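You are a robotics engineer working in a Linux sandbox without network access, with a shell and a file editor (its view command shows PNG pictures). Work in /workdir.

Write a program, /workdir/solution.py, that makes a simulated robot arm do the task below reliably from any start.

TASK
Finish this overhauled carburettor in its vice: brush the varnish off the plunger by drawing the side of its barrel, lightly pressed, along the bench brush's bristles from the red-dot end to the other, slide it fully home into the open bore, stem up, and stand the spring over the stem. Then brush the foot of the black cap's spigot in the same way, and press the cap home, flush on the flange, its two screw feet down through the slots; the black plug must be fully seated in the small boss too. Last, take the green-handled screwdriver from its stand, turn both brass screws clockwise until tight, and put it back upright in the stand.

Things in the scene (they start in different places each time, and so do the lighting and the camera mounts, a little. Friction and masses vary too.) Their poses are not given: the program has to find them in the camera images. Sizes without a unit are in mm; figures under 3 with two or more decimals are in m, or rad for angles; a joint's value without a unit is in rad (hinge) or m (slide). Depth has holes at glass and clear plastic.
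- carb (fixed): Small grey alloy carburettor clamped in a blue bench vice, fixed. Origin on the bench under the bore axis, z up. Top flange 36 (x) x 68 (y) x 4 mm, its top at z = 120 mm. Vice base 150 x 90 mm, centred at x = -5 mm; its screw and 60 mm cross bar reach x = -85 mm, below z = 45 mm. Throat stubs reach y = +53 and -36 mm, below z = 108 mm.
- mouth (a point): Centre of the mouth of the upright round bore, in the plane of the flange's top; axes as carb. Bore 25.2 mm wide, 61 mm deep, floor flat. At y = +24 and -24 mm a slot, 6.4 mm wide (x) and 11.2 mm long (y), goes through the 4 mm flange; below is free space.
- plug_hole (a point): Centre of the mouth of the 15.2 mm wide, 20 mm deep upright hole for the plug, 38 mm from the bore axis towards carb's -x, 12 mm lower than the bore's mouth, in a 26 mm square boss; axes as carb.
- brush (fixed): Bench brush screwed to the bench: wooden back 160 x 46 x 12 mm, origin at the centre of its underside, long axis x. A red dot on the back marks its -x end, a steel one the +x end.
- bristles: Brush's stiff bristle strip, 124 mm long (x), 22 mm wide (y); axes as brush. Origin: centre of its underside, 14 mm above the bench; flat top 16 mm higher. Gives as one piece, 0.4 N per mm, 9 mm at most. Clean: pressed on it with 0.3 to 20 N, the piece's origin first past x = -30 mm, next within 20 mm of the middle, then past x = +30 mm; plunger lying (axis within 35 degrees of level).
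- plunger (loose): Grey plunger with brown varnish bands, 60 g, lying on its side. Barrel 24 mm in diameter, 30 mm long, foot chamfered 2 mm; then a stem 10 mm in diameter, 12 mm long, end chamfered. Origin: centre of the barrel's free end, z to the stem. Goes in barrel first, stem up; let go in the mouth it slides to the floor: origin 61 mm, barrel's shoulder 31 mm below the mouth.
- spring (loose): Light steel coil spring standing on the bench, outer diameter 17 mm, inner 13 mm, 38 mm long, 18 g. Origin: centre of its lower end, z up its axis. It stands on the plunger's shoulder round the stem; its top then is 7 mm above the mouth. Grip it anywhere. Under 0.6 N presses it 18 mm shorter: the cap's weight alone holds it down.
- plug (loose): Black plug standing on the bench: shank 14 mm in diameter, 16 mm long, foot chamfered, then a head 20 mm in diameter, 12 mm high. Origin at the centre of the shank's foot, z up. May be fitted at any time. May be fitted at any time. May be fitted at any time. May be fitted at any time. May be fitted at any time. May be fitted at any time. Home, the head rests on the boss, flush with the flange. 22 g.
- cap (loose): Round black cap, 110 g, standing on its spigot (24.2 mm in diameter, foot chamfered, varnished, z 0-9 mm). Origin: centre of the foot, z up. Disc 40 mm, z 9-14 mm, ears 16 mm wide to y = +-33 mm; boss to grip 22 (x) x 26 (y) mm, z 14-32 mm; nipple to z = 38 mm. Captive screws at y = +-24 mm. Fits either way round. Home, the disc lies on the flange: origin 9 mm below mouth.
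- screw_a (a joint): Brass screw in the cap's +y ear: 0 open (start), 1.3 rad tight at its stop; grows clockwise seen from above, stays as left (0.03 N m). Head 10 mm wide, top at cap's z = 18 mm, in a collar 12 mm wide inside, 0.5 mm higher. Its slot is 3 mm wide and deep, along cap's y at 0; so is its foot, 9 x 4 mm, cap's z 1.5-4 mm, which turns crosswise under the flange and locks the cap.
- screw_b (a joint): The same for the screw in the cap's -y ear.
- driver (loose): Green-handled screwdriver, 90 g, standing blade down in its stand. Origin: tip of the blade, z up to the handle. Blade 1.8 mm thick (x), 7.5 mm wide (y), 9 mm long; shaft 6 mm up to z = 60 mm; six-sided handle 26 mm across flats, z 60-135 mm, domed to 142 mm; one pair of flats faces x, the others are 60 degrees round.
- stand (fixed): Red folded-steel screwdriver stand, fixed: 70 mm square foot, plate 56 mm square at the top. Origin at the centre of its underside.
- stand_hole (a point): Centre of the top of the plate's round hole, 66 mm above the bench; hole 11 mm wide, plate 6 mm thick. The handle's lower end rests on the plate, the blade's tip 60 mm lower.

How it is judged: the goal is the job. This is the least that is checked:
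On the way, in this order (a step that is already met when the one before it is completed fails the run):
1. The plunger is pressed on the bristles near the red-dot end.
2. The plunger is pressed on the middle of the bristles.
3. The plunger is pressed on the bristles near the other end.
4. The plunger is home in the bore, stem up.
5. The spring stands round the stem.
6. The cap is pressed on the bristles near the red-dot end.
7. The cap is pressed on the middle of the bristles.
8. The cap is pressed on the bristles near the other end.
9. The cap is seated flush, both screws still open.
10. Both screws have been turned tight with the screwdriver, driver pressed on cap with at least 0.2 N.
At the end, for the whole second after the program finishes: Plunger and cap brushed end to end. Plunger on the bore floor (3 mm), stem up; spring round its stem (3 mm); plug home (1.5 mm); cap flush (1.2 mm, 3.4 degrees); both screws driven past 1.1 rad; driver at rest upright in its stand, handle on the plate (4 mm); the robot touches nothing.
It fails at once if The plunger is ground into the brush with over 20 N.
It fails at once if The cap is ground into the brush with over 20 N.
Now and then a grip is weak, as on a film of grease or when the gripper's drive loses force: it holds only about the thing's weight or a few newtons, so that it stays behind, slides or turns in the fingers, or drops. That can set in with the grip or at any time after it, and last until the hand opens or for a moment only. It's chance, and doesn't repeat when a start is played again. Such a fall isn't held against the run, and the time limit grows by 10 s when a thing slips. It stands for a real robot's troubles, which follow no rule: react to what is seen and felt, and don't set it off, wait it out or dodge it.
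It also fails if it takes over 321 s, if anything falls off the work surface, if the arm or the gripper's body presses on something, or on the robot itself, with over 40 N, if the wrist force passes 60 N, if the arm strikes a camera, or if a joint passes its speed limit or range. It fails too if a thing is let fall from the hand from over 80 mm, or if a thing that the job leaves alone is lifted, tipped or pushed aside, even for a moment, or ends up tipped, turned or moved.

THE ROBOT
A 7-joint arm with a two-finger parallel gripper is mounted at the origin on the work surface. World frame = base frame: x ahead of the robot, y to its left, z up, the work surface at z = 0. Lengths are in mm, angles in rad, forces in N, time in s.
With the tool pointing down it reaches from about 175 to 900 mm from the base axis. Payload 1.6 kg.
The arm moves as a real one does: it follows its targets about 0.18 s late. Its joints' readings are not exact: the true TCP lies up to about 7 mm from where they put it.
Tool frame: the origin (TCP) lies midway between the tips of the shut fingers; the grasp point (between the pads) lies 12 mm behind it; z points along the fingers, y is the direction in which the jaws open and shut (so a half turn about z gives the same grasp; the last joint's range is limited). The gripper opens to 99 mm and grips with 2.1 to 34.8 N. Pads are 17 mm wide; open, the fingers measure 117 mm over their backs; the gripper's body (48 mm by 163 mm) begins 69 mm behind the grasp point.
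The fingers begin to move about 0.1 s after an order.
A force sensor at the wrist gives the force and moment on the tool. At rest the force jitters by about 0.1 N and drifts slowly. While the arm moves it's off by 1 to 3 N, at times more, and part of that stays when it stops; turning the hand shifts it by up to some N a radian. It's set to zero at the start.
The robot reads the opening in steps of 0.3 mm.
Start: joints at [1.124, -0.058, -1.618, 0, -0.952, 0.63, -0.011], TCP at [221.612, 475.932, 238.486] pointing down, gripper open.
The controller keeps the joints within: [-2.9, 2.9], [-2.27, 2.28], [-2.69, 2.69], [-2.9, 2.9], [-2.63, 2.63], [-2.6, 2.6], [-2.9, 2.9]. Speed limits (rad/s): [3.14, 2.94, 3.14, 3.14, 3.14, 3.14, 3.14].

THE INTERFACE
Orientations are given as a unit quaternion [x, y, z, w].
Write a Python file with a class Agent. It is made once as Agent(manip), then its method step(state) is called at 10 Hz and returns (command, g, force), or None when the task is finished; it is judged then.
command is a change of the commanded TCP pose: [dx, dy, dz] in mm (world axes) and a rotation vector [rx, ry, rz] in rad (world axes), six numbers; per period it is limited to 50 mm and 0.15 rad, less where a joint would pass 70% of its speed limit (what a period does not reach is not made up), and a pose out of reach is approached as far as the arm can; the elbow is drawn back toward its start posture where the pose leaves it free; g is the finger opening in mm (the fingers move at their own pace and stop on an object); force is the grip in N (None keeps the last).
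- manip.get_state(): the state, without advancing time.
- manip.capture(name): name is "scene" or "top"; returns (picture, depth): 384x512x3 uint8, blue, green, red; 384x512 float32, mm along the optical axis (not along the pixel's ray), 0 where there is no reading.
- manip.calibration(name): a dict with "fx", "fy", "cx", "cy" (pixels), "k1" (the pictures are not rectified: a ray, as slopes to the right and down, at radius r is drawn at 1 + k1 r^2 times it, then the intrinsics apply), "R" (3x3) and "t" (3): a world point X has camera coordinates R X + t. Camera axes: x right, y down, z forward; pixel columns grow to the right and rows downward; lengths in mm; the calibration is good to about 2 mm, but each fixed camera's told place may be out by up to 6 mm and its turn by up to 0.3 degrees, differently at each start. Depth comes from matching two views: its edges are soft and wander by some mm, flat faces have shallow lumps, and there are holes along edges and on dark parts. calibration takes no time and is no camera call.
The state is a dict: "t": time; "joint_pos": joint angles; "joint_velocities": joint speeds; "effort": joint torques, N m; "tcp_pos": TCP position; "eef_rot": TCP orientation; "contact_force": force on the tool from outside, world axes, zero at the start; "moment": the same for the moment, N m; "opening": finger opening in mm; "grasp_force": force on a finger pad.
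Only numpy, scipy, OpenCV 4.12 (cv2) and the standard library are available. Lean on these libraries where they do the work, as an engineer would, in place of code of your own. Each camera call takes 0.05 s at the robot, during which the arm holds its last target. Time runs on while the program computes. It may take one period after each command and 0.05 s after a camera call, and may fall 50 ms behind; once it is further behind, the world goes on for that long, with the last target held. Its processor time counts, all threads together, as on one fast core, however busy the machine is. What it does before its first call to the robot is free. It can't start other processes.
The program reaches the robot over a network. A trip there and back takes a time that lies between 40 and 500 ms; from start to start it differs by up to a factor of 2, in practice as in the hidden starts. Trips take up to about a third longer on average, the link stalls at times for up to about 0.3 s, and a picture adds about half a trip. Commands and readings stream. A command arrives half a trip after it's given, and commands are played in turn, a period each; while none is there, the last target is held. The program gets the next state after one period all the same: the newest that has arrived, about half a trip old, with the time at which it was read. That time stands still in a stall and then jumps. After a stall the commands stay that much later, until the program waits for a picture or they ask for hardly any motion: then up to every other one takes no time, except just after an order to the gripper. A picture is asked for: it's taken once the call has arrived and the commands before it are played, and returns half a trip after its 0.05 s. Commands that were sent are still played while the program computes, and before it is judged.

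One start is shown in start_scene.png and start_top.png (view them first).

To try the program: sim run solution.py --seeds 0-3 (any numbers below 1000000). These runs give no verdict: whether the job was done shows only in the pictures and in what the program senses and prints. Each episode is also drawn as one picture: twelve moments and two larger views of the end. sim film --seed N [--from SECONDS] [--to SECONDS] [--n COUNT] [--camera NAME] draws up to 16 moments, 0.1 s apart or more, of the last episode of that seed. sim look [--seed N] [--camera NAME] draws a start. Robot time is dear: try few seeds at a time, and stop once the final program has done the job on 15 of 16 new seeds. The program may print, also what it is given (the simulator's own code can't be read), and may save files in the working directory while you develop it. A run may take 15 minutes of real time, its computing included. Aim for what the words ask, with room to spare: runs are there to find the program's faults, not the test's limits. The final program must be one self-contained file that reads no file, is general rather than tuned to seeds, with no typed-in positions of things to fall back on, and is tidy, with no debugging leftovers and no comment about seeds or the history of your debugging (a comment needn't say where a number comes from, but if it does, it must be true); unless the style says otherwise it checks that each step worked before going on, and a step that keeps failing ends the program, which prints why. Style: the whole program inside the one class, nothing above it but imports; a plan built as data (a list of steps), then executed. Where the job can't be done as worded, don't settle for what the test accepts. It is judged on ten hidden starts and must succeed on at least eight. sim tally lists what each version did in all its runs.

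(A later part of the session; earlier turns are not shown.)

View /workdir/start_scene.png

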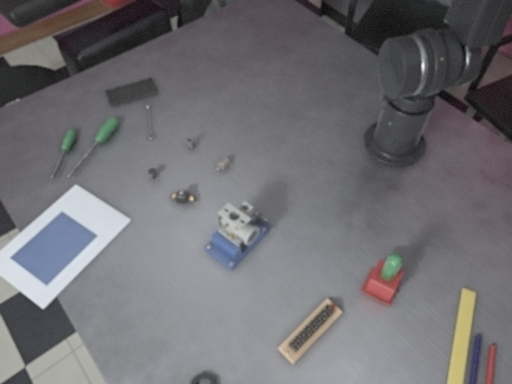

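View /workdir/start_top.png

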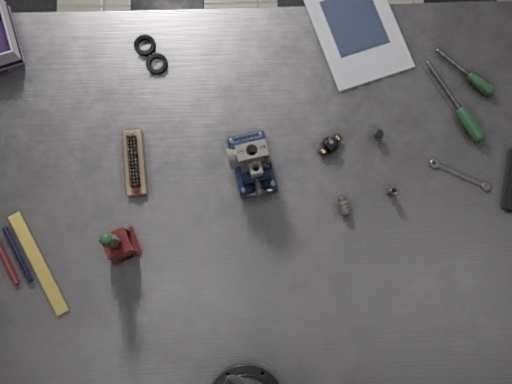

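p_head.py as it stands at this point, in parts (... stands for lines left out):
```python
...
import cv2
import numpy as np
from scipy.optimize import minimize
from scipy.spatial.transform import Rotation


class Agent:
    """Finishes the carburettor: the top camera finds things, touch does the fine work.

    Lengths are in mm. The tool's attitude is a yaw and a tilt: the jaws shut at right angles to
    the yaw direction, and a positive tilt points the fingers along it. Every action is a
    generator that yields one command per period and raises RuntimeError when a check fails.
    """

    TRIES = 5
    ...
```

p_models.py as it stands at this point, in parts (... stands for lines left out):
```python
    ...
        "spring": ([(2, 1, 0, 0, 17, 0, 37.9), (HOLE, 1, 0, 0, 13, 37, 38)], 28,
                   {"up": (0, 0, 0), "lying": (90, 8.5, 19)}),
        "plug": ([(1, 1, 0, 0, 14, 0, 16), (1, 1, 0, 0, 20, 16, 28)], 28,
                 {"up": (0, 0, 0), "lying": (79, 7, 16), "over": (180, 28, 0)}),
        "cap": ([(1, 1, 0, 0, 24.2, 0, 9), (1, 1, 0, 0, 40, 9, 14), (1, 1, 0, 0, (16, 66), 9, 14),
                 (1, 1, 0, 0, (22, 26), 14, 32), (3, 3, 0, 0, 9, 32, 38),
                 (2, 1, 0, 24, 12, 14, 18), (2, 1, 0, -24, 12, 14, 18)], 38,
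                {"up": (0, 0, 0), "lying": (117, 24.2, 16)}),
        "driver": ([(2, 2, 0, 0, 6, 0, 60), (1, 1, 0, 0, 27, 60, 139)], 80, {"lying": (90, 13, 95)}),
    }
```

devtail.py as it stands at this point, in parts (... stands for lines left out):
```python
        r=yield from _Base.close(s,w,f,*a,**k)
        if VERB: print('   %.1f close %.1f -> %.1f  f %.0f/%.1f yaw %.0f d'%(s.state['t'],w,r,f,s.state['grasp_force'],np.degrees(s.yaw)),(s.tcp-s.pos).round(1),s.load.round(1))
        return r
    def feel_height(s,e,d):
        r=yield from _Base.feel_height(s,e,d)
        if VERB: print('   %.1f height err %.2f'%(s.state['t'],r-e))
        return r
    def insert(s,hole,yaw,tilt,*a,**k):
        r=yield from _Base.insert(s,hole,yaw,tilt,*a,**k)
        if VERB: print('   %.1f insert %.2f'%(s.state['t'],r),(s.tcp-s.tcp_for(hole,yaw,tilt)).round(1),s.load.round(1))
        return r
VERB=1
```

```bash
cd /workdir; cat > p_head.py <<'E'
from types import SimpleNamespace

import cv2
import numpy as np
from scipy.optimize import minimize
from scipy.spatial.transform import Rotation


class Agent:
    """Finishes the carburettor: the top camera finds things, touch does the fine work.

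    Lengths are in mm. The tool's attitude is a yaw and a tilt: the jaws shut at right angles to
    the yaw direction, and a positive tilt points the fingers along it. Every action is a
    generator that yields one command per period and raises RuntimeError when a check fails.
    """

    TRIES = 5
    UP = np.array([0.0, 0.0, 1.0])
    LEAN = np.pi / 4            # the hand stands a part up by swinging from -LEAN to +LEAN
    CORNER = 6.0                # how far the corner of a leaning finger reaches below the TCP
    CELL = 4.0                  # grid of the obstacle map
    WIDTH = {"plug": 20.0, "plunger": 24.0, "spring": 17.0, "cap": 22.0, "driver": 26.0}
    FORCE = {"plug": 20.0, "plunger": 30.0, "spring": 15.0, "cap": 32.0, "driver": 34.0}
    READY = {"plug": "up", "plunger": "lying", "spring": "up", "cap": "up", "driver": "stowed"}

    # Grips for shifting a part that lies wrong: height on its axis, and its width there.
    HANDLE = {"plug": (21, 20), "plunger": (17, 24), "spring": (21, 17), "cap": (11.5, 66), "driver": (95, 28)}

    # Offsets tried when a part stops on the rim of its hole: along the hand, across it, and a turn.
    RING = [(0, 0, 0), (2.5, 0, 0), (-2.5, 0, 0), (0, 2.5, 0), (0, -2.5, 0), (5, 0, 0), (-5, 0, 0)]
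    WIDE_RING = RING + [(x, y, 0) for x in (3, -3) for y in (3, -3)] + [(8, 0, 0), (-8, 0, 0), (0, 5, 0), (0, -5, 0)]
    TWISTS = [(0, 0, 0), (0, 0, 0.04), (0, 0, -0.04), (2.5, 0, 0), (-2.5, 0, 0)]

E
python3 - <<'E'
s=open('p_models.py').read()
s=s.replace('''{"up": (0, 0, 0), "lying": (117, 24.2, 16)}''','''{"up": (0, 0, 0), "leaning": (45, 8, 16), "lying": (117, 22.5, 16)}''').replace('"lying": (79, 7, 16)','"lying": (85, 8.5, 16)')
open('p_models.py','w').write(s)
E
cat > p_core.py <<'E'
    def __init__(self, manip):
        # Each step: what it does, the part it needs in the hand, the action, and a closing check.
        self.plan = [
            ("find everything", None, self.survey, None),
            ("measure the flange by touch", None, self.gauge_flange, None),
            ("seat the plug", "plug", self.seat_plug, self.check_plug),
            ("brush the plunger", "plunger", self.brush, None),
            ("slide the plunger home", "plunger", self.insert_plunger, self.check_plunger),
            ("stand the spring over the stem", "spring", self.stand_spring, self.check_spring),
            ("brush the cap", "cap", self.brush, None),
            ("press the cap home", "cap", self.seat_cap, self.check_cap),
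            ("tighten the first screw", "driver", lambda: self.tighten(1), None),
            ("tighten the second screw", "driver", lambda: self.tighten(-1), None),
            ("put the screwdriver back", None, self.stow_driver, None),
        ]
        self.manip = manip
        self.lens = manip.calibration("top")
        self.eye = None
        self.state = manip.get_state()
        self.gap, self.force = self.state["opening"], 20.0
        self.bias = np.zeros(3)
        self.shift = np.zeros(3)        # from the camera's coordinates to the arm's
        self.mouth = None
        self.carb_top = 120.0
        self.things = {}                # poses as last seen; None for a part that is out of sight
        self.loose = ["plug", "plunger", "spring", "cap", "driver"]
        self.handled = None             # the part last worked on
        self.held = None                # the part in the hand,
        self.hold = None                # its origin in the tool frame,
        self.grip_tilt = 0.0            # the hand's tilt when it was gripped,
        self.grip_width = 0.0           # and the opening it gave
        self.blade = SimpleNamespace(known=False, turn=0.0, offset=0.0)
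        self.screws = {1: 0.0, -1: 0.0}
        self.run = self.execute()

    def step(self, state):
        self.state = state
        command = next(self.run, None)
        return None if command is None else (command, self.gap, self.force)

    def execute(self):
        for title, part, action, check in self.plan:
            for attempt in range(self.TRIES):
                try:
                    if attempt and self.mouth is not None:
                        yield from self.recover()
                    if part and self.held != part and self.things[part]:
                        yield from self.take(part)
                    if self.held == part or not part:
                        yield from action()
                    elif not check:
                        raise RuntimeError(f"the {part} is nowhere to be seen")
                    if check:
                        yield from check()
                        self.loose.remove(part)
                    print(f"{self.state['t']:5.1f} s  done: {title}")
                    break
                except RuntimeError as trouble:
                    print(f"{self.state['t']:5.1f} s  could not {title}: {trouble}")
            else:
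                print(f"Giving up: could not {title} in {self.TRIES} tries.")
                return

    # ------------------------------------------------------------------ geometry

    @staticmethod
    def along(yaw):
        return np.array([np.cos(yaw), np.sin(yaw), 0.0])

    @staticmethod
    def across(yaw):
        return np.array([-np.sin(yaw), np.cos(yaw), 0.0])

    @staticmethod
    def bearing(vector):
        return np.arctan2(vector[1], vector[0])

    @staticmethod
    def nearest(angle, wanted, period=np.pi):
        """The equivalent of an angle that lies nearest to a wanted one."""
        return angle + period * np.round((wanted - angle) / period)

    @staticmethod
    def attitude(yaw, tilt):
        return Rotation.from_euler("ZY", [yaw, np.pi - tilt])

    def place(self, name):
        """Origin of a thing seen by the camera, in the arm's coordinates."""
        return self.things[name].origin + self.shift

    def tcp_for(self, point, yaw, tilt=0.0):
        """Where the TCP must be to put the held part's origin at a point."""
        return point - self.attitude(yaw, tilt).apply(self.hold)

    @property
    def plug_hole(self):
        return self.mouth - 38 * self.along(self.carb_yaw) - 12 * self.UP

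    @property
    def tcp(self):
        return np.array(self.state["tcp_pos"])

    @property
    def load(self):
        return self.state["contact_force"] - self.bias

    # ------------------------------------------------------------------ motion

    def adopt_pose(self):
        """Take the measured pose of the resting arm as the commanded one."""
        self.pos, self.turn = self.tcp, Rotation.from_quat(self.state["eef_rot"])
        self.yaw = self.nearest(self.bearing(self.turn.apply([0, 1, 0])) - np.pi / 2, self.bearing(self.pos), 2 * np.pi)
        self.tilt = np.arcsin(self.turn.apply(self.UP) @ self.along(self.yaw))

    def tick(self, pos=None, yaw=None, tilt=None):
        """Command a pose for one period, and watch the part in the hand."""
        pos = self.pos if pos is None else np.array(pos, float)
        self.yaw = self.yaw if yaw is None else yaw
        self.tilt = self.tilt if tilt is None else tilt
        turn = self.attitude(self.yaw, self.tilt)
        command = np.r_[pos - self.pos, (turn * self.turn.inv()).as_rotvec()]
        self.pos, self.turn = pos, turn
        yield command
        if self.held and self.state["opening"] < self.grip_width - 5:
            part, self.held = self.held, None
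            raise RuntimeError(f"the {part} slipped out of the fingers")

    def wait(self, periods):
        for _ in range(periods):
            yield from self.tick()

    def move(self, pos=None, yaw=None, tilt=None, speed=380.0, limit=25.0, bow=np.zeros(3)):
        """A smooth move, straight or bowed to one side, which backs off if it meets something."""
        start = np.r_[self.pos, self.yaw, self.tilt]
        goal = np.r_[self.pos if pos is None else pos, self.yaw if yaw is None else yaw,
                     self.tilt if tilt is None else tilt]
        length = np.hypot(np.linalg.norm(goal[:3] - start[:3]), 2 * np.linalg.norm(bow))
        angle = np.linalg.norm(goal[3:] - start[3:])
        periods = int(10 * max(1.5 * length / speed, np.sqrt(length) / 14, 1.5 * angle / 1.35)) + 1
        before = np.linalg.norm(self.load)
        for k in range(1, periods + 1):
            share = (k / periods) ** 2 * (3 - 2 * k / periods)
            pose = start + (goal - start) * share
            yield from self.tick(pose[:3] + 4 * share * (1 - share) * bow, *pose[3:])
            if np.linalg.norm(self.load) > before + limit:
                back = self.tcp + 2 * self.load / np.linalg.norm(self.load) - self.pos
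                steps = int(np.linalg.norm(back) / 30) + 1
                for _ in range(steps):
                    yield from self.tick(self.pos + back / steps)
                raise RuntimeError("the hand met something on its way")

    def rise_to(self, z, **options):
        yield from self.move(np.r_[self.pos[:2], z], **options)

    def settle(self, tolerance=0.4):
        for _ in range(12):
            yield from self.tick()
            twist = (Rotation.from_quat(self.state["eef_rot"]) * self.turn.inv()).magnitude()
            if np.linalg.norm(self.tcp - self.pos) < tolerance and twist < 0.01 * tolerance + 0.002:
                return

    def mean(self, reading, periods=3):
        values = []
        for _ in range(periods):
            yield from self.tick()
            values.append(self.state[reading])
        return np.mean(values, axis=0)

    def tare(self):
        yield from self.settle(0.7)
        self.bias = yield from self.mean("contact_force")

    def travel(self, pos, yaw, tilt=0.0):
        """Up, across and down to a pose, clear of what lies on the way.

        A part that only passes the carburettor is carried low, round the near side of the vice.
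        """
        carb, stand = self.place("carb")[:2], self.place("stand")[:2]
        start, share = self.pos[:2], np.linspace(0, 1, 25)[:, None]
        path, bow = start + share * (pos[:2] - start), np.zeros(3)
        if self.held and np.linalg.norm(path[[0, -1]] - carb, axis=1).min() > 150:
            inward = -self.along(self.bearing(carb))
            while np.linalg.norm(path - carb, axis=1).min() < 145 and np.linalg.norm(bow) < 260:
                bow += 10 * inward
                path += 40 * share * (1 - share) * inward[:2]
        level = 45.0
        for spot, top, berth in ((carb, self.carb_top, 135), (stand, 148.0, 115)):
            if np.linalg.norm(path - spot, axis=1).min() < berth:
                level = max(level, top)
        level += self.shift[2] + (np.linalg.norm(self.hold) + 22 if self.held else 20)
        if self.pos[2] < level:
            yield from self.rise_to(level)
        if self.tilt > 0.1:
            yield from self.move(tilt=0.0)
        yield from self.move(np.r_[pos[:2], max(level, pos[2])], yaw, min(tilt, 0.0), bow=bow)
        if tilt > 0:    # the wrist folds onto itself unless a forward tilt stays in the arm's plane
            yield from self.move(tilt=tilt)
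        if pos[2] < level:
            yield from self.move(pos)

    def descend(self, lowest, press=4.0, comply=False, slow_below=np.inf):
        """Go down until stopped by a force or a height is reached; returns whether it was stopped.

        The command never runs more than a few mm ahead of the measured height, which bounds the
        force however late the readings are. With `comply` the hand gives way to side forces.
        """
        trail = []
        for _ in range(int(10 * (self.pos[2] - lowest)) + 40):
            pos, load, z = self.pos.copy(), self.load, self.tcp[2]
            lead = 3.4 if pos[2] > slow_below else 2.0
            if load[2] > 1.5:
                lead = press / 8 + 0.15
            pos[2] = max(pos[2] - max(lead / 4, 0.4), z - lead, lowest)
            if comply:
                pos[:2] += load[:2] * 0.06 * max(0.0, 1 - 0.8 / (np.linalg.norm(load[:2]) + 1e-9))
            yield from self.tick(pos)
            trail = trail + [(self.state["t"], self.tcp[2])] if self.load[2] > press / 2 else []
            old = [height for t, height in trail if t < self.state["t"] - (0.65 if comply else 0.25)]
            if old and old[-1] - self.tcp[2] < 0.12:
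                return True
            if self.tcp[2] < lowest + 0.5:
                return False
        return True

    def feel_height(self, expected, above, below):
        """Touch down near an expected TCP height; returns the height found, and lifts off again."""
        yield from self.rise_to(expected + above)
        yield from self.tare()
        if not (yield from self.descend(expected - below, slow_below=expected + 5)):
            raise RuntimeError("nothing was felt where a surface should be")
        found = self.tcp[2]
        yield from self.rise_to(found + 2)
        return found

    # ------------------------------------------------------------------ gripper

    def open(self, gap):
        self.held, self.gap = None, gap
        for _ in range(12):
            yield from self.tick()
            if self.state["opening"] > gap - 2:
                return

    def close(self, width, force, follow=False):
        """Shut gently on something about `width` wide; returns the opening reached.

        With `follow` the hand lets a fixed object centre it between the jaws.
        """
        self.force = force
        self.gap = min(self.gap, self.state["opening"])
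        jaw, trail = self.across(self.yaw), []
        for _ in range(45):
            self.gap = self.gap - 4 if self.gap > max(width - 4, 4) else 0.0
            side = self.load @ jaw
            pull = jaw * ((self.tcp - self.pos) @ jaw) if follow and abs(side) > 0.7 else 0
            yield from self.tick(self.pos + pull)
            if self.gap == 0:
                trail.append((self.state["t"], self.state["opening"]))
                old = [opening for t, opening in trail if t < self.state["t"] - 0.35]
                if old and abs(old[-1] - self.state["opening"]) < 0.4 and not (follow and abs(side) > 3):
                    break
        return self.state["opening"]

    @property
    def weak(self):
        return self.state["grasp_force"] < 0.5 * self.force

    def grip(self, name, origin, width=None, slack=1.6, follow=False):
        """Grip a part whose origin is known, afresh if the grip feels weak, and check its width."""
        width = width or self.WIDTH[name]
        hold = self.turn.inv().apply(origin - self.pos)
        for _ in range(3):
            opening = yield from self.close(width, self.FORCE[name], follow)
            right = abs(opening - width) < slack
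            if right and not self.weak:
                self.held, self.hold, self.grip_tilt, self.grip_width = name, hold, self.tilt, opening
                return
            yield from self.open(max(opening, width) + 10)
            if opening < width - slack:
                break
        raise RuntimeError(f"no good grip on the {name}: the fingers closed to {opening:.1f} mm")

    def require_firm_grip(self):
        if self.weak:
            raise RuntimeError(f"the grip on the {self.held} has gone weak")

E
cat > p_job.py <<'E'
    # ------------------------------------------------------------------ finding things

    def survey(self):
        """Find the fixtures and the parts among the clutter, by size, colour and model fit."""
        self.photograph()
        self.state = self.manip.get_state()
        self.adopt_pose()
        self.park = (self.pos, self.yaw)
        yield from self.tick()
        height, points = self.height, self.points
        blue, green, red = np.moveaxis(np.log(self.colour + 10), 2, 0)
        bench = (np.abs(height) < 4) & (height != 0)
        warmth = red - blue - np.median((red - blue)[bench])
        ruddy = red - green - np.median((red - green)[bench])
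        patches = [b for b in self.blobs(height > 9, 25) if np.linalg.norm(self.centre(b)) < 850]

        def sized(patch, shortest, longest, lowest, highest):
            flat = points[patch][:, :2]
            length = np.ptp(flat @ np.linalg.eigh(np.cov(flat.T))[1][:, 1])
            return shortest < length < longest and lowest < height[patch].max() < highest

        circle = np.arange(24) * np.pi / 12
        wanted = {      # test for a patch, height above which its centre is taken, yaws to try
            "carb": (lambda b: sized(b, 100, 240, 114, 135) and (warmth[b] < -0.1).sum() > 150, 113, circle),
            "stand": (lambda b: sized(b, 40, 150, 135, 170) and (ruddy[b] > 0.1).sum() > 150, 130, circle[:6]),
            "brush": (lambda b: sized(b, 125, 190, 24, 45) and (warmth[b] > 0.08).sum() > 100, 20, circle[:12]),
            "cap": (lambda b: sized(b, 40, 85, 30, 48), 20, circle[:12]),
            "plunger": (lambda b: sized(b, 28, 58, 18, 34) and warmth[b].mean() > 0.025, 15, circle[::2]),
        }
        self.things = {}
        for name, (test, top, yaws) in wanted.items():
            fits = [self.fit(name, self.READY.get(name, "up"), self.centre(b & (height > top)), yaws)
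                    for b in patches if test(b)]
            if not fits:
                raise RuntimeError(f"the {name} is not in sight")
            self.things[name] = max(fits, key=lambda f: f.gain / f.blank)

        brush = self.things["brush"]
        ends = [self.pixel(brush.origin + sign * 71 * self.along(brush.yaw) + 12 * self.UP) for sign in (-1, 1)]
        reds = [cv2.getRectSubPix(ruddy, (5, 5), (col, row)).mean() for row, col in ends]
        brush.yaw += np.pi * (reds[1] > reds[0])

        # The plug shows a wide, evenly black disc; the steel spring is dark only in its hollow.
        grey = self.colour.mean(axis=2)
        disc = cv2.getStructuringElement(cv2.MORPH_ELLIPSE, (7, 7))
        lightness = cv2.dilate(grey, disc) / cv2.medianBlur(grey.astype(np.uint8), 31)
        small = [b for b in patches if sized(b, 10, 38, 17, 42)
                 and min(np.linalg.norm(self.centre(b) - thing.spot) for thing in self.things.values()) > 30]
        if len(small) < 2:
            raise RuntimeError("the plug and the spring are not both in sight")
        small.sort(key=lambda b: np.linalg.norm(self.centre(b) - self.things["cap"].spot))
        for name, patch in zip(("plug", "spring"), sorted(small[:2], key=lambda b: lightness[b].min())):
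            self.things[name] = self.fit(name, "up", self.centre(patch), [0.0])

        spots = np.array([thing.spot for thing in self.things.values()])
        self.work_area = (spots.min(axis=0), spots.max(axis=0))
        self.backdrop = np.maximum(height, 0)
        for name in ("plug", "plunger", "spring", "cap"):
            row, col = self.pixel(self.things[name].origin + 10 * self.UP)
            cv2.circle(self.backdrop, (int(col), int(row)), 19, 0, -1)
        self.things["driver"] = SimpleNamespace(rest="stowed")
        self.stand_hole, self.flats = None, self.things["stand"].yaw
        self.map_obstacles()

    def gauge_flange(self):
        """Touch and grip the flange to learn where the arm's own readings put the bore."""
        carb = self.things["carb"]
        mouth = carb.origin + 120 * self.UP
        yaw = self.nearest(carb.yaw, self.bearing(mouth))
        self.gap = 44.0
        yield from self.travel(mouth + 12 * self.UP, yaw)
        yield from self.wait(13)
        self.adopt_pose()
        mouth[2] = yield from self.feel_height(mouth[2], 12, 12)

        def offset(spot, heading, width, gap):
            self.gap = gap
            if self.pos[2] > mouth[2]:
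                yield from self.move(spot + 3 * self.UP, heading)
                yield from self.settle(1.0)
                yield from self.move(spot - 5 * self.UP, speed=20, limit=8)
            else:
                yield from self.move(spot - 5 * self.UP, speed=70, limit=8)
            yield from self.tare()
            opening = yield from self.close(width, 15.0, follow=True)
            found, weak = self.tcp, self.weak
            yield from self.open(gap)
            if abs(opening - width) > (0.5 if weak else 1.5):
                raise RuntimeError(f"the flange measured {opening:.1f} mm instead of {width} mm")
            return (found - spot) @ self.across(heading) * self.across(heading)

        mouth += yield from offset(mouth, yaw, 68, 99.0)
        yield from self.move(mouth + 3 * self.UP)
        first = yield from offset(mouth + 23 * self.across(yaw), yaw + np.pi / 2, 36, 66.0)
        second = yield from offset(mouth - 23 * self.across(yaw) + first, yaw + np.pi / 2, 36, 50.0)
        self.mouth = mouth + first + second / 2
        self.carb_yaw = carb.yaw + second @ self.along(yaw) / 46
        self.shift = self.mouth - 120 * self.UP - carb.origin
        self.stand_hole = self.place("stand") + 66 * self.UP

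    def look(self):
        """Draw the arm out of the view and find the parts that are not fitted yet."""
        yield from self.travel(*self.park)
        yield from self.settle(5.0)
        self.photograph()
        self.map_obstacles()
        seats = [(point - self.shift)[:2] for point in (self.mouth, self.plug_hole)]
        raised = self.height - cv2.dilate(self.backdrop, np.ones((3, 3), np.uint8))
        patches = [b for b in self.blobs(raised > 7, 18) if np.linalg.norm(self.centre(b)) > 200
                   and min(np.linalg.norm(self.centre(b) - seat) for seat in seats) > 16]
        handle = (self.height > 136) & (np.linalg.norm(self.points[..., :2] - self.things["stand"].spot, axis=2) < 14)
        moved = []
        for name in self.loose:
            thing = self.things[name]
            if name == "driver" and handle.sum() > 20:
                self.things[name] = SimpleNamespace(rest="stowed")
                continue
            there = [k for k, b in enumerate(patches) if name not in (self.handled, "driver") and thing
                     and np.linalg.norm(self.centre(b) - thing.spot) < 8]
            if there:
                del patches[there[0]]
            else:
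                moved.append(name)
        for name in sorted(moved, key=lambda n: -self.MODELS[n][1]):
            fits = [(self.identify(name, patch), k) for k, patch in enumerate(patches[:4])]
            self.things[name], k = max(fits, key=lambda pair: pair[0].gain / pair[0].blank, default=(None, 0))
            del patches[k:k + 1]
        yield from self.tick()

    def identify(self, name, patch):
        """The likeliest pose of a part in a patch of the last photograph."""
        floor = float(np.median(self.backdrop[patch]))
        floor *= floor > 5
        yaws = np.arange(12) * np.pi / 6
        if name in ("plug", "spring"):      # too small to tell upright from lying: left to the fingers
            thing = self.fit(name, "up", self.centre(patch), [0.0], floor)
            thing.rest, thing.lying = "unsure", self.fit(name, "lying", self.centre(patch), yaws, floor)
            return thing
        return max((self.fit(name, rest, self.centre(patch), yaws, floor) for rest in self.MODELS[name][2]),
                   key=lambda f: f.gain)

    def map_obstacles(self):
        """Keep the points of the last photograph that stand above the bench."""
        self.obstacles = self.points[cv2.erode(self.height, np.ones((2, 2), np.uint8)) > 7]

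    def others(self, name):
        """Obstacle points in the arm's coordinates, without those of the named part."""
        points, thing = self.obstacles, self.things[name]
        if thing and thing.rest != "stowed":
            reach = 100 if name == "driver" else self.MODELS[name][1]
            own = np.linalg.norm(points[:, :2] - thing.spot, axis=1) < reach
            points = points[~(own & (points[:, 2] < thing.floor + 45) & self.is_new(points))]
        return points + self.shift

    def is_new(self, points):
        rows, cols = np.clip(np.round(self.pixel(points)).astype(int).T, 0, np.array(self.backdrop.shape) - 1).T
        return points[:, 2] > self.backdrop[rows, cols] + 5

    def clashes(self, obstacles, pos, yaw, tilt, gap):
        """How many obstacle points the hand would meet, coming straight down to a pose."""
        fingers = np.meshgrid((-8, 0, 8), np.outer((-1, 1), (gap / 2 + 2, gap / 2 + 7)), np.arange(-80, 1, 8))
        body = np.meshgrid((-30, 0, 30), np.arange(-88, 89, 8), np.arange(-174, -77, 8))
        hull = np.vstack([np.stack(grid, axis=-1).reshape(-1, 3) for grid in (fingers, body)])
        hull = pos + self.attitude(yaw, tilt).apply(hull)
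        near = obstacles[np.linalg.norm(obstacles[:, :2] - pos[:2], axis=1) < 180]
        tree = cKDTree(hull[:, :2])
        return sum(bool(found) and hull[found, 2].min() < point[2]
                   for point, found in zip(near, tree.query_ball_point(near[:, :2], 5.0)))

    def free_spot(self, name):
        """The nearest place in the work area with room to handle a part with a leaning hand."""
        low, high = self.work_area
        spots = np.mgrid[low[0]:high[0]:12, low[1]:high[1]:12].reshape(2, -1).T + self.shift[:2]
        reach = np.linalg.norm(spots, axis=1)
        spots, reach = spots[(reach > 470) & (reach < 650)], reach[(reach > 470) & (reach < 650)]
        points = self.others(name)
        small, tall = cKDTree(points[:, :2]), cKDTree(points[points[:, 2] > 55, :2])
        outward = spots / reach[:, None]
        room = np.min([small.query(spots + step * outward)[0] - 55
                       for step in ((-70, -35, 0, 40) if name == "driver" else (0, 30))]
                      + [tall.query(spots + step * outward)[0] - 105 for step in (-90, 0, 90)], axis=0)
        best = np.argmax(np.minimum(room, 0) - 0.01 * np.linalg.norm(spots - self.pos[:2], axis=1))
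        return np.r_[spots[best], self.shift[2]]

    # ------------------------------------------------------------------ picking up

    def take(self, name):
        self.handled = name
        yield from self.make_ready(name)
        if name == "driver":
            yield from self.take_driver()
        elif name == "plunger":
            yield from self.take_plunger()
        else:
            yield from self.take_standing(name)

    def take_standing(self, name):
        """Centre a standing part with one pinch, then grip it a quarter turn further round."""
        low, high, width = {"plug": (12, 18.5, 20), "spring": (5, 29, 17), "cap": (22, 16.5, 26)}[name]
        foot = self.place(name)
        radial, obstacles = self.bearing(foot), self.others(name)
        if name == "cap":
            yaw = self.nearest(self.things[name].yaw, radial)
        else:
            yaw = min(radial + np.array([0.8, 0.4, 1.2, 0.01]), key=lambda a: sum(
                self.clashes(obstacles, foot + low * self.UP, a - k * np.pi / 2, 0.0, width + 22) for k in (0, 1)))
        self.gap = width + 22.0
        yield from self.travel(foot + 45 * self.UP, yaw)
        yield from self.move(foot + low * self.UP, speed=70, limit=8)
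        yield from self.settle(0.6)
        opening = yield from self.close(width, 14.0)
        yield from self.open(width + 20.0)
        if not width - 1.6 < opening < width + 4:
            raise RuntimeError(f"the fingers closed to {opening:.1f} mm on the {name}")
        yield from self.move(foot + max(low, high) * self.UP, yaw - np.copysign(np.pi / 2, yaw - radial))
        yield from self.move(foot + high * self.UP)
        yield from self.settle()
        yield from self.grip(name, foot)

    def plunger_grip(self):
        """Heading of the lying plunger, and the point on its axis where the TCP goes."""
        foot = self.place("plunger")
        yaw = self.nearest(self.things["plunger"].yaw, self.bearing(foot), 2 * np.pi)
        return yaw, foot + 19.5 * self.along(yaw)

    def take_plunger(self):
        """Grip the barrel near its shoulder, the hand leaning so that it can later be stood up."""
        foot = self.place("plunger")
        yaw, spot = self.plunger_grip()
        self.gap = 46.0
        yield from self.travel(spot + 30 * self.UP, yaw, -self.LEAN)
        touch = yield from self.feel_height(self.shift[2] + self.CORNER, 5, 6)
        foot[2] = touch - self.CORNER + 12
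        yield from self.settle()
        yield from self.grip("plunger", foot)

    def take_driver(self):
        """Find a pair of the handle's flats by the opening they give, then grip the next pair."""
        grasp = self.stand_hole + 25 * self.UP
        yaw = self.nearest(self.flats, self.bearing(grasp) + np.pi / 2)
        self.gap = 52.0
        yield from self.travel(grasp + 66 * self.UP, yaw)
        yield from self.move(grasp, speed=120, limit=8)
        way, last = 1, np.inf
        for _ in range(4):
            yield from self.tare()
            opening = yield from self.close(28, 14.0, follow=True)
            yield from self.open(42.0)
            if not 24.5 < opening < 31.5:
                raise RuntimeError(f"the fingers closed to {opening:.1f} mm on the handle")
            skew = np.pi / 6 - np.arccos(min((opening + 0.2) / 30.02, 1))
            if skew < 0.06:
                break
            way, last = -way if skew > last - 0.02 else way, skew
            yaw = self.nearest(yaw + way * skew, self.bearing(grasp) + np.pi / 2, 2 * np.pi / 3)
            yield from self.move(yaw=yaw)
        self.flats = yaw
        yield from self.move(yaw=yaw - np.pi / 3)
        yield from self.tare()
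        yield from self.grip("driver", self.pos - 85 * self.UP, follow=True)

        # If the hand was drawn aside, the shaft lay against the far side of the hole.
        drawn = (self.pos - grasp) * [1, 1, 0]
        if np.linalg.norm(drawn) > 0.3:
            self.stand_hole = self.stand_hole + drawn * (1 + 1.8 / np.linalg.norm(drawn))
        self.blade.known = False
        yield from self.move(self.stand_hole + 100 * self.UP, speed=130)

    # ------------------------------------------------------------------ putting things right

    def recover(self):
        """Put down whatever is in the hand, and look where everything is now."""
        yield from self.wait(4)
        if self.gap == 0 and self.state["opening"] > 3 and self.hold is not None:
            self.held, self.grip_width = self.handled, self.state["opening"]
            if self.held == "driver" and self.driver_upright:
                yield from self.return_driver()
            else:
                yield from self.set_down(self.free_spot(self.held), None, self.grip_tilt)
        yield from self.open(max(self.gap, 30.0))
        yield from self.look()

    driver_upright = True

    def set_down(self, spot, yaw, tilt):
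        """Lower the part in the hand onto the bench and let go."""
        yaw = self.bearing(spot) if yaw is None else yaw
        yield from self.travel(spot + 48 * self.UP, yaw, tilt)
        yield from self.tare()
        yield from self.descend(spot[2] + 1.5 + self.CORNER * bool(tilt), 3.0, slow_below=-np.inf)
        yield from self.rise_to(self.tcp[2] + 0.2)
        yield from self.wait(3)
        self.gap = self.state["opening"]
        self.held = None
        for _ in range(6):
            self.gap += 3
            yield from self.tick()
        yield from self.wait(3)

    def make_ready(self, name):
        """Bring a part that has fallen back into the pose from which it is normally taken."""
        for _ in range(4):
            if not self.things[name]:
                raise RuntimeError(f"the {name} is nowhere to be seen")
            if self.things[name].rest == "unsure":
                yield from self.feel_rest(name)
            thing = self.things[name]
            ready = thing.rest == self.READY[name]
            if ready and name == "plunger":
                yaw, spot = self.plunger_grip()
                ready = (abs(yaw - self.bearing(spot)) < 1.0 and not thing.floor and 380 < np.linalg.norm(spot) < 680
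                         and self.clashes(self.others(name), spot - 4 * self.UP, yaw, -self.LEAN, 46) < 4)
            if ready:
                return
            yield from self.rearrange(name)
            yield from self.look()
        raise RuntimeError(f"the {name} could not be set right")

    def pinch(self, spot, yaw, width):
        """Measure what is at a spot with a light pinch, and let go again."""
        self.gap = width + 24.0
        if np.linalg.norm(spot[:2] - self.pos[:2]) > 30:
            yield from self.travel(spot + 25 * self.UP, yaw)
        yield from self.move(np.r_[spot[:2], max(spot[2], self.pos[2])], yaw)
        yield from self.move(spot, speed=50, limit=8)
        yield from self.settle(0.6)
        opening = yield from self.close(width - 4, 8.0)
        yield from self.open(width + 24.0)
        return opening

    def feel_rest(self, name):
        """Tell by touch whether the plug or the spring stands, and where a lying plug's head is."""
        thing, foot = self.things[name], self.place(name)
        opening = yield from self.pinch(foot + 23.5 * self.UP, self.nearest(thing.lying.yaw, self.bearing(foot)), 20)
        if opening > 12:
            thing.rest = "over" if name == "plug" and opening < 17 else "up"
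            if thing.rest == "over":
                thing.origin, thing.axis = thing.origin + 28 * self.UP, -self.UP
            return
        thing = self.things[name] = thing.lying
        if name == "plug":
            spot = np.r_[thing.spot + 12 * thing.axis[:2], thing.floor + 3] + self.shift
            if (yield from self.pinch(spot, self.yaw, 20)) < 17.5:
                thing.yaw += np.pi
                thing.axis = thing.axis * [-1, -1, 1]
                thing.origin[:2] = thing.spot - 13 * thing.axis[:2]

    def rearrange(self, name):
        """Carry a part to a free spot, its top pointing away from the robot, and tip it as needed."""
        thing = self.things[name]
        height, width = (8, 14) if thing.rest == "over" else self.HANDLE[name]
        point = self.place(name) + height * thing.axis
        floor, radial = thing.floor + self.shift[2], self.bearing(point)
        tcp = np.r_[point[:2], max(point[2] - 6, floor + 2.5)]
        obstacles = self.others(name)
        if thing.rest in ("up", "over"):
            yaw = min(radial + np.arange(-3, 3) * np.pi / 6, key=lambda a: self.clashes(obstacles, tcp, a, 0.0, width + 18))
            end = heading = 0.0
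        else:
            skew = self.nearest(thing.yaw, radial, np.pi if name == "spring" else 2 * np.pi) - radial
            yaw, end, heading = radial + skew, 0.0, 0.0
            if abs(skew) > 2.6:     # too far round for the wrist: grip it the other way about
                way = np.sign(skew)
                yaw, end, heading = yaw - way * np.pi, -way * 2.6, way * (np.pi - 2.6)
        self.gap = width + (12.0 if self.clashes(obstacles, tcp, yaw, 0.0, width + 22) > 3 else 22.0)
        self.driver_upright = False
        yield from self.travel(tcp + 32 * self.UP, yaw)
        yield from self.tare()
        yield from self.descend(tcp[2], 3.0, slow_below=-np.inf)
        yield from self.rise_to(self.tcp[2] + 0.3)
        yield from self.grip(name, point, width, slack=4.0)
        spot = self.free_spot(name)
        radial = self.bearing(spot)
        yield from self.set_down(spot, radial + end, 0.0)
        if thing.rest == self.READY[name]:
            return

        point, yaw = spot + (point[2] - floor) * self.UP, radial + heading
        start = self.LEAN if thing.rest in ("up", "over") else -self.LEAN
        tcp = point + 4 * self.attitude(yaw, start).apply(self.UP)
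        tcp[2] = max(tcp[2], spot[2] + self.CORNER + 2)
        self.gap = width + 22.0
        yield from self.travel(tcp + 20 * self.UP, yaw, start)
        yield from self.move(tcp, speed=40, limit=8)
        yield from self.settle()
        yield from self.grip(name, point - height * self.along(yaw) * (name == "driver"), width, slack=4.0)
        if name == "driver":
            self.driver_upright = True
            yield from self.return_driver()
        else:
            yield from self.set_down(spot, None, 0.0 if thing.rest == "leaning" else -start)

    # ------------------------------------------------------------------ the work

    def captive(self):
        """Whether the part in the hand is inside a hole: it meets a wall on both sides."""
        middle, jaw, forces = np.r_[self.pos[:2], self.tcp[2] + 0.6], self.across(self.yaw), []
        for way in (1, -1):
            yield from self.move(middle + 2.0 * way * jaw)
            yield from self.wait(4)
            forces.append((yield from self.mean("contact_force", 2)) @ jaw)
        yield from self.move(middle)
        return forces[1] - forces[0] > 3.0

    def insert(self, hole, yaw, tilt, depth, press, tries, slide):
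        """Lower the held part's origin into a hole, trying offsets if it stops on the rim.

        The part may have slid down in the fingers by up to `slide`, so a stop that comes early is
        not taken for the rim until the part has been found free to move sideways.
        """
        rim = self.tcp_for(hole, yaw, tilt)
        yield from self.travel(rim + slide * self.UP, yaw, tilt)
        for forward, sideways, twist in tries:
            offset = forward * self.along(yaw) + sideways * self.across(yaw)
            yield from self.move(np.r_[(rim + offset)[:2], self.pos[2]], yaw + twist)
            yield from self.tare()
            stopped = yield from self.descend(rim[2] - depth, press, comply=True, slow_below=rim[2] + 2)
            reached = rim[2] - self.tcp[2]
            if not stopped or reached > depth - 4:
                return
            if self.held != "driver" and (yield from self.captive()):
                return
            yield from self.rise_to(rim[2] - min(reached, 0) + 2)
        raise RuntimeError(f"the {self.held} does not enter")

    def top_above(self, point, name):
        """Press on a fitted part with shut fingers; returns how far its top is above a point."""
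        if np.linalg.norm(point[:2] - self.pos[:2]) > 10:
            yield from self.travel(point + 16 * self.UP, self.nearest(self.carb_yaw, self.bearing(point)))
        yield from self.move(point + 16 * self.UP)
        yield from self.settle(3.0)
        self.gap = 0.0
        return (yield from self.feel_height(point[2], 14, 3)) - point[2]

    def seat_plug(self):
        yaw = self.nearest(self.carb_yaw, self.bearing(self.mouth))
        yield from self.insert(self.plug_hole, yaw, 0.0, 17.5, 5.0, self.RING, 11)
        yield from self.open(32.0)

    def check_plug(self):
        proud = yield from self.top_above(self.plug_hole + 12 * self.UP, "plug")
        if abs(proud) > 1.0:
            raise RuntimeError(f"the plug stands {proud:.1f} mm proud")

    def brush(self):
        """Draw the held part along the bristles, from the red dot to the other end."""
        name, heading = self.held, self.things["brush"].yaw
        middle = self.place("brush") + 30 * self.UP
        yaw = self.nearest(heading, self.bearing(middle))
        tilt, stroke = self.grip_tilt, 50 * self.along(heading)
        if name == "plunger":
            middle += 12 * self.UP - 7 * self.along(yaw)
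        start = self.tcp_for(middle - stroke, yaw, tilt)
        yield from self.travel(start + 14 * self.UP, yaw, tilt)
        yield from self.tare()
        self.require_firm_grip()
        while self.load[2] < 1.0:
            if self.pos[2] < start[2] - 10:
                raise RuntimeError(f"the bristles were not felt under the {name}")
            lead = 4.0 if self.tcp[2] > start[2] + 2 else 2.6
            yield from self.tick(np.r_[self.pos[:2], max(self.pos[2] - lead / 4, self.tcp[2] - lead)])
        top = self.tcp[2] + self.load[2] / 0.4
        yield from self.rise_to(top - 4.5)
        if abs(top - start[2]) > 3.0:
            raise RuntimeError(f"the {name} has shifted {top - start[2]:.1f} mm in the fingers")
        yield from self.wait(4)
        pressed = []
        for command in self.move(self.pos + 2 * stroke, speed=65, limit=10):
            yield command
            pressed.append(self.load[2])
        yield from self.settle(1.0)
        last = yield from self.mean("contact_force")
        yield from self.rise_to(top + 6)
        yield from self.tare()
        if min(np.median(pressed), last[2] - self.bias[2]) < 0.7:
            raise RuntimeError(f"the {name} was not pressed on the bristles all the way")
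        self.require_firm_grip()

    def insert_plunger(self):
        yield from self.insert(self.mouth, self.bearing(self.mouth), self.LEAN, 9.0, 6.0, self.RING[:5], 14)
        if not (yield from self.captive()):
            raise RuntimeError("the plunger is not in the mouth of the bore")
        yield from self.settle()
        yield from self.open(40.0)
        yield from self.wait(3)

    def check_plunger(self):
        """The plunger must have slid out of the fingers' reach, and be seen down in the bore."""
        if self.tilt > 0:
            if (yield from self.close(24, 8.0)) < 3:
                return
            yield from self.open(40.0)
            raise RuntimeError("the plunger sticks in the mouth of the bore")
        rise = self.bore_rise()
        if not 4 < rise < 35:
            raise RuntimeError(f"the floor of the bore looks {rise:.0f} mm higher than when empty")

    def bore_rise(self):
        row, col = self.pixel(self.mouth - self.shift)
        return float(cv2.getRectSubPix(self.height - self.backdrop, (5, 5), (col, row)).mean())

    def stand_spring(self):
        """Lower the spring until the fingers all but touch the flange, stirring it onto the stem."""
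        yaw = self.nearest(self.carb_yaw, self.bearing(self.mouth))
        yield from self.travel(self.tcp_for(self.mouth + 10 * self.UP, yaw), yaw)
        yield from self.settle()
        low = self.mouth + 1.5 * self.UP
        yield from self.move(low, speed=35, limit=5)
        for angle in np.arange(10) * np.pi / 4:
            yield from self.tick(low + self.along(angle))
        yield from self.move(low)
        yield from self.settle()
        yield from self.open(30.0)

    def check_spring(self):
        """The spring's top must lie between two pinches, just over the mouth and 11 mm up."""
        yaw = self.nearest(self.carb_yaw, self.bearing(self.mouth))
        for radius in (1.5, 2.5, 3.5):
            self.gap = 30.0
            if np.linalg.norm(self.mouth[:2] - self.pos[:2]) > 10:
                yield from self.travel(self.mouth + 25 * self.UP, yaw)
            yield from self.move(self.mouth + 11 * self.UP, speed=60)
            yield from self.settle(1.0)
            if (yield from self.close(17, 8.0)) < 3:
                break
            for angle in np.arange(16) * np.pi / 4:     # it stands on the stem: work it off
                yield from self.tick(self.mouth + radius * self.along(angle) + max(11 - 2 * angle, 1.5) * self.UP)
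            yield from self.move(self.mouth + 1.5 * self.UP)
            yield from self.settle()
            yield from self.open(30.0)
        else:
            raise RuntimeError("the spring stands too high")
        yield from self.open(30.0)
        yield from self.move(self.mouth + 2 * self.UP, speed=60)
        yield from self.settle(1.0)
        opening = yield from self.close(17, 5.0)
        yield from self.open(30.0)
        if abs(opening - 17) > 2:
            raise RuntimeError("the spring is not in the bore")
        self.carb_top = 127.0

    def seat_cap(self):
        yaw = self.nearest(self.carb_yaw + np.pi / 2, self.bearing(self.mouth) + np.pi / 2)
        yield from self.insert(self.mouth, yaw, 0.0, 11, 7.0, self.TWISTS, 16)
        yield from self.open(36.0)

    def check_cap(self):
        self.carb_top = 160.0
        proud = yield from self.top_above(self.mouth + 29 * self.UP, "cap")
        if proud > 0.8:     # take it off again, so that it is gripped and offered afresh
            self.things["cap"] = SimpleNamespace(rest="up", yaw=self.carb_yaw, floor=120.0, spot=self.things["carb"].spot,
                                                 origin=self.mouth - self.shift + (proud - 9) * self.UP)
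            yield from self.take_standing("cap")
        if abs(proud) > 0.8:
            raise RuntimeError(f"the cap stands {proud:.1f} mm proud")
        self.carb_top = 149.0

    def find_slot(self, side):
        """Peck at a screw's head until the blade drops into the slot.

        The handle's six flats leave three ways the blade may lie in the hand; each is tried.
        """
        head = self.mouth + 24 * side * self.across(self.carb_yaw) + 9 * self.UP
        slot, blade = self.carb_yaw + np.pi / 2 - self.screws[side], self.blade
        turns = [0] if blade.known else [0, -np.pi / 3, np.pi / 3]
        rounds = [[(0, 0), (0.9, 0), (-0.9, 0)], [(1.8, 0), (-1.8, 0)]]
        if self.screws[side]:
            rounds.insert(1, [(0, 0.3), (0, -0.3)])
        pecks = [(blade.turn + turn, blade.offset + offset, twist)
                 for offsets in rounds for turn in turns for offset, twist in offsets]
        for count, (turn, offset, twist) in enumerate(pecks):
            yaw = self.nearest(slot + turn + twist, self.bearing(head) + 0.9)
            spot = self.tcp_for(head + offset * self.across(slot), yaw)
            if count == 0:
                yield from self.travel(spot + (4 if blade.known else 22) * self.UP, yaw)
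                yield from self.tare()
                self.require_firm_grip()
            else:
                yield from self.rise_to(spot[2] + 1.2)
                yield from self.move(spot + 1.2 * self.UP, yaw)
                yield from self.settle()
            yield from self.descend(spot[2] - 5.5, slow_below=spot[2] + 3)
            depth = spot[2] - self.tcp[2]
            print("depth", round(turn, 2), offset, round(depth, 2))
            if not -1.8 < depth < 4.5:
                raise RuntimeError("the screwdriver has slid in the fingers")
            if depth > 2.0:
                blade.known, blade.turn, blade.offset = True, turn, offset
                return
        raise RuntimeError("the blade does not find the slot")

    def tighten(self, side):
        """Turn a screw, pressing on it, until the torque rises at its stop."""
        yield from self.find_slot(side)
        zero = (yield from self.mean("moment", 4))[2]
        start, level, left = self.yaw, self.tcp[2], 1.3 - self.screws[side]
        torques, spread = [], 0.0
        for command in self.move(yaw=start - left - 0.8, speed=1, limit=15) if False else []:
            yield command
        while start - self.yaw < left + 0.85:
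            yield from self.tick(yaw=self.yaw - 0.06)
            torques.append(self.state["moment"][2] - zero)
            spread = max(spread, self.state["opening"] - self.grip_width)
        yield from self.wait(3)
        held = (yield from self.mean("moment", 6))[2] - zero
        print("torque run %.3f hold %.3f spread %.1f rise %.2f F %.1f" % (np.mean(torques[14:28]), held, spread, self.tcp[2] - level, self.load[2]))
        yield from self.move(yaw=start - left - 0.15)
        yield from self.wait(3)
        yield from self.rise_to(level + 8)

    def return_driver(self):
        """Thread the blade through the stand's hole and rest the handle on the plate."""
        tilt = self.grip_tilt + np.pi / 2 if self.grip_tilt else 0.0
        yaw = self.bearing(self.stand_hole) if tilt else self.nearest(self.flats - np.pi / 3, self.bearing(self.stand_hole) + 0.5)
        yield from self.insert(self.stand_hole, yaw, tilt, 12, 4.0, self.WIDE_RING, 22)
        seat = self.tcp_for(self.stand_hole - 60 * self.UP, yaw, tilt)[2]
        yield from self.rise_to(seat + 24, speed=45, limit=6)
        yield from self.descend(seat - 8, 3.0, slow_below=seat + 2)
        yield from self.open(52.0)
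        yield from self.rise_to(self.stand_hole[2] + 105)

    def stow_driver(self):
        if self.held:
            yield from self.return_driver()
            yield from self.look()
        yield from self.make_ready("driver")

E
python3 - <<'E'
s=open('p_vision.py').read()
s=s.replace("""    def pixel(self, point):
        c = self.lens
        p = self.view @ (point - self.eye)
        s = p[:2] / p[2]
        s = s * (1 + c["k1"] * (s @ s))
        return s[1] * c["fy"] + c["cy"], s[0] * c["fx"] + c["cx"]
""","""    def pixel(self, points):
        \"\"\"Row and column at which points are drawn.\"\"\"
        c = self.lens
        x, y, z = ((points - self.eye) @ self.view.T).T
        scale = (1 + c["k1"] * (x * x + y * y) / z ** 2) / z
        return y * scale * c["fy"] + c["cy"], x * scale * c["fx"] + c["cx"]

    def centre(self, patch):
        return self.points[patch].mean(axis=0)[:2]
""")
s=s.replace("floor=0.0, fine=True","floor=0.0").replace("2 if fine and radius < 60","2 if radius < 60").replace("0.1 if fine else 0.5","0.1")
s=s.replace("""        height = self.height[r0:r1, c0:c1]
""","""        height = self.height[r0:r1, c0:c1]
        if self.backdrop is not None:       # leave out what was there before
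            height = np.where(height > self.backdrop[r0:r1, c0:c1] + 4, height, floor)
""")
open('p_vision.py','w').write(s)
s=open('p_head.py').read()
s=s.replace("from scipy.spatial.transform","from scipy.spatial import cKDTree\nfrom scipy.spatial.transform").replace("    CELL = 4.0                  # grid of the obstacle map\n","")
open('p_head.py','w').write(s)
s=open('p_core.py').read()
s=s.replace("        self.eye = None\n","        self.eye = self.backdrop = None\n")
open('p_core.py','w').write(s)
s=open('devtail.py').read()
s=s.replace("""print('   %.1f insert %.2f'%(s.state['t'],r),""","""print('   %.1f insert'%(s.state['t']),""").replace("def feel_height(s,e,d)","def feel_height(s,e,*d)").replace("feel_height(s,e,d)","feel_height(s,e,*d)")
s=s.replace("VERB=1","""    def look(s):
        yield from _Base.look(s)
        print('   %.1f look'%s.state['t'],'bore %.1f'%s.bore_rise(),[(n,t and t.rest,getattr(t,'spot',np.zeros(1)).round(),round(np.degrees(getattr(t,'yaw',0))),getattr(t,'floor',0)) for n in s.loose for t in [s.things[n]]])
    def captive(s):
        r=yield from _Base.captive(s)
        print('   captive',r);return r
VERB=1""")
open('devtail.py','w').write(s)
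E
sh build.sh; OMP_NUM_THREADS=1 python3 tv.py | cut -c1-200 | tail -4 && sh go.sh 4-5
```

```text
seed 4: ran (203.2 s, 0.23 s of it while the program computed)
  peaks (forces smoothed over 0.04 s; joint_speed as a share of its limit): {'wrist_N': 18.13, 'joint_speed': 0.55}
  printed:
    KEY 69752
      0.6 s  done: find everything
       7.6 height err 3.42
       10.8 close 68.0 -> 67.7  f 15/15.1 yaw -19 d [-0.   0.  -0.3] [-0.8  2.4  1.2]
       16.4 close 36.0 -> 35.9  f 15/15.0 yaw 71 d [ 0.   0.1 -0.1] [ 0.3 -2.4  1.4]
       19.6 close 36.0 -> 35.9  f 15/15.0 yaw 71 d [-0.  -0.1 -0.1] [ 2.4  0.7 -1.9]
       shift [4.8 4.7 3.4] dyaw 0.39 mouth [564.   17.4 123.4] standyaw -1
     20.0 s  done: measure the flange by touch
       24.9 close 20.0 -> 19.6  f 14/14.0 yaw 8 d [-0.1 -0.1 -0.1] [-0.2  0.1  1.5]
       28.9 close 20.0 -> 19.0  f 20/20.0 yaw -82 d [-0.2 -0.  -0.1] [ 0.3  0.4 -0.1]
       38.7 insert [  0.3  -0.  -16. ] [-1.5 -0.1  8.4]
       43.8 height err -0.20
     43.8 s  done: seat the plug
       49.8 height err -2.33
       51.7 close 24.0 -> 23.1  f 30/30.0 yaw -7 d [-0.2  0.1 -0.1] [ 0.2  0.4 -0.1]
     62.2 s  done: brush the plunger
       69.7 insert [ 0.  -0.4 -8.6] [ 1.3 -1.6  0.6]
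       captive True
       74.2 close 24.0 -> 0.5  f 8/0.0 yaw 2 d [-0.1 -0.  -0.1] [ 0.  -0.2  0.7]
     74.2 s  done: slide the plunger home
       79.7 close 17.0 -> 16.9  f 14/14.0 yaw 28 d [-0.2 -0.  -0.1] [ 0.2 -0.1  0.7]
       83.6 close 17.0 -> 16.3  f 15/15.0 yaw -62 d [-0.2  0.  -0.1] [0.8 0.2 0.6]
       91.8 close 17.0 -> 0.5  f 8/0.0 yaw -19 d [-0.2 -0.  -0.1] [0.3 0.1 0.7]
       93.8 close 17.0 -> 16.6  f 5/5.0 yaw -19 d [-0.2 -0.  -0.1] [0.4 0.2 0.7]
     94.2 s  done: stand the spring over the stem
       98.9 close 26.0 -> 25.8  f 14/14.0 yaw 20 d [-0.2 -0.1  0. ] [ 0.1 -0.2  1.6]
       102.9 close 22.0 -> 21.8  f 32/32.0 yaw -70 d [-0.  -0.  -0.1] [0.9 0.2 0.7]
    114.0 s  done: brush the cap
       122.3 insert [ 0.2 -0.1 -9. ] [-1.7 -0.1  8.7]
       127.1 height err -0.20
    127.1 s  done: press the cap home
       133.1 close 28.0 -> 26.1  f 14/1.9 yaw 179 d [-0.1  0.  -0.1] [-0.   0.2  0.3]
       136.6 close 26.0 -> 25.8  f 34/34.0 yaw 119 d [-0.3 -0.1 -0.1] [-0.5 -0.1  0.7]
    depth 0.0 0.0 0.46
    depth 0.0 0.9 0.45
    depth 0.0 -0.9 0.48
    depth -1.05 0.0 0.44
    depth -1.05 0.9 0.44
    depth -1.05 -0.9 0.44
    depth 1.05 0.0 0.25
    depth 1.05 0.9 0.3
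    depth 1.05 -0.9 3.13
    torque run 0.028 hold -0.001 spread 0.0 rise -0.17 F 6.1
    172.1 s  done: tighten the first screw
    depth 1.05 -0.9 3.18
    torque run 0.020 hold 0.024 spread 0.0 rise -0.30 F 6.1
    184.3 s  done: tighten the second screw
       193.9 insert [ -0.9  -0.6 -11.8] [-0.7 -0.5  0.1]
       201.8 look bore 53.4 [('driver', 'stowed', array([0.]), 0, 0)]
    201.8 s  done: put the screwdriver back
seed 5: ran (228.23 s, 0.18 s of it while the program computed)
  peaks (forces smoothed over 0.04 s; joint_speed as a share of its limit): {'wrist_N': 17.68, 'joint_speed': 0.49}
  printed:
    KEY 5320
      0.9 s  done: find everything
       7.7 height err 3.38
       10.8 close 68.0 -> 68.0  f 15/15.1 yaw -11 d [-0.   0.  -0.4] [-0.8  2.   0. ]
       16.3 close 36.0 -> 35.9  f 15/14.9 yaw 79 d [ 0.1  0.2 -0.1] [ 2.2 -1.5  1.6]
       19.6 close 36.0 -> 35.9  f 15/15.0 yaw 79 d [ 0.  -0.  -0.1] [ 3.1  0.9 -2. ]
       shift [3.7 5.4 3.4] dyaw 1.48 mouth [554.8  45.7 123.4] standyaw 75
     20.0 s  done: measure the flange by touch
       24.5 close 20.0 -> 19.6  f 14/14.0 yaw 25 d [-0.1 -0.  -0.1] [ 0.6 -0.2  1.6]
       28.4 close 20.0 -> 19.0  f 20/20.0 yaw -65 d [-0.1 -0.  -0.1] [ 0.6 -0.5 -0.1]
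       37.5 insert [  0.2  -0.  -16.1] [-1.9 -0.   8.4]
       42.3 height err -0.17
     42.3 s  done: seat the plug
       48.2 height err -1.76
       50.1 close 24.0 -> 23.4  f 30/29.9 yaw -43 d [-0.1 -0.  -0.1] [-0.2 -0.1 -0.3]
     61.3 s  done: brush the plunger
       69.3 insert [-0.  -0.1 -8.8] [ 0.5 -1.1 -0. ]
       captive True
       73.9 close 24.0 -> 0.5  f 8/0.0 yaw 5 d [-0.2  0.  -0.1] [ 0.1 -0.2  0.4]
     73.9 s  done: slide the plunger home
       79.9 close 17.0 -> 16.3  f 14/13.9 yaw 17 d [-0.2 -0.  -0.1] [0.4 0.  0.3]
       83.8 close 17.0 -> 16.0  f 15/15.0 yaw -73 d [-0.1 -0.  -0.1] [ 0.6 -0.3  0.3]
       92.6 close 17.0 -> 0.5  f 8/0.0 yaw -9 d [-0.2 -0.1 -0.1] [0.5 0.  0.3]
       94.7 close 17.0 -> 16.0  f 5/5.0 yaw -9 d [-0.1 -0.  -0.1] [ 0.6 -0.2  0.5]
     95.1 s  done: stand the spring over the stem
       100.1 close 26.0 -> 25.8  f 14/13.9 yaw -70 d [-0.1 -0.  -0.1] [ 1.  -0.4  1. ]
       104.7 close 22.0 -> 21.8  f 32/32.0 yaw 20 d [-0.  -0.1 -0.1] [0.2 0.2 0.6]
    115.6 s  done: brush the cap
       124.2 insert [ 0.3 -0.  -8.9] [-1.7  0.1  9.6]
       129.3 height err -0.19
    129.3 s  done: press the cap home
       134.3 close 28.0 -> 29.1  f 14/14.0 yaw 75 d [-0.  -0.1 -0.1] [-2.   0.7  2.9]
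       137.2 close 28.0 -> 26.7  f 14/14.0 yaw 92 d [-0.5  0.  -0.2] [-0.6  0.2  0.1]
       139.5 close 28.0 -> 25.8  f 14/7.4 yaw 96 d [-0.2 -0.2 -0. ] [-1.4  0.1 -0.3]
       143.0 close 26.0 -> 25.8  f 34/33.8 yaw 36 d [-0.1  0.1 -0.1] [0.3 0.1 0.6]
    147.2 s  could not tighten the first screw: the grip on the driver has gone weak
       156.4 insert [ -0.1  -0.  -11.8] [0.4 0.2 0.1]
       165.5 look bore 56.7 [('driver', 'stowed', array([0.]), 0, 0)]
       169.7 close 28.0 -> 25.8  f 14/14.0 yaw 96 d [ 0.   0.  -0.1] [0.1 0.2 0.6]
       173.0 close 26.0 -> 25.8  f 34/34.0 yaw 36 d [-0.2 -0.1 -0.2] [-0.1 -0.3 -0.3]
    depth 0.0 0.0 0.48
    depth 0.0 0.9 0.52
    depth 0.0 -0.9 0.46
    depth -1.05 0.0 3.15
    torque run 0.038 hold 0.080 spread 0.0 rise 0.04 F 7.1
    195.8 s  done: tighten the first screw
    depth -1.05 0.0 3.19
    torque run 0.050 hold 0.089 spread 0.0 rise 0.03 F 7.1
    208.3 s  done: tighten the second screw
       217.8 insert [ -0.1  -0.1 -11.5] [-0.1  0.   0. ]
       226.9 look bore 55.9 [('driver', 'stowed', array([0.]), 0, 0)]
    226.9 s  done: put the screwdriver back
seed 4 drawn, picture: /workdir/pics/film_27_4.png
seed 5 drawn, picture: /workdir/pics/film_27_5.png
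2 run
Traceback (most recent call last):
  File "/workdir/tv.py", line 13, in <module>
    print(i,'%.1f'%(time.process_time()-t),' '.join('%s%s%.0f(%.2f)'%(n,f.spot.round(),(np.degrees(f.yaw)+180)%360-180,f.gain/f.blank) for n,f in a.things.items()))
                                           ~~~~~~~~^^^^^^^^^^^^^^^^^^^^^^^^^^^^^^^^^^^^^^^^^^^^^^^^^^^^^^^^^^^^^^^^^^^^^^^^^^^^^^^^^^^^^^^^^^^^^^^^^^^^^^^^^^^^^^^^
  File "/workdir/tv.py", line 13, in <genexpr>
    print(i,'%.1f'%(time.process_time()-t),' '.join('%s%s%.0f(%.2f)'%(n,f.spot.round(),(np.degrees(f.yaw)+180)%360-180,f.gain/f.blank) for n,f in a.things.items()))
                                                                        ^^^^^^
AttributeError: 'types.SimpleNamespace' object has no attribute 'spot'
```

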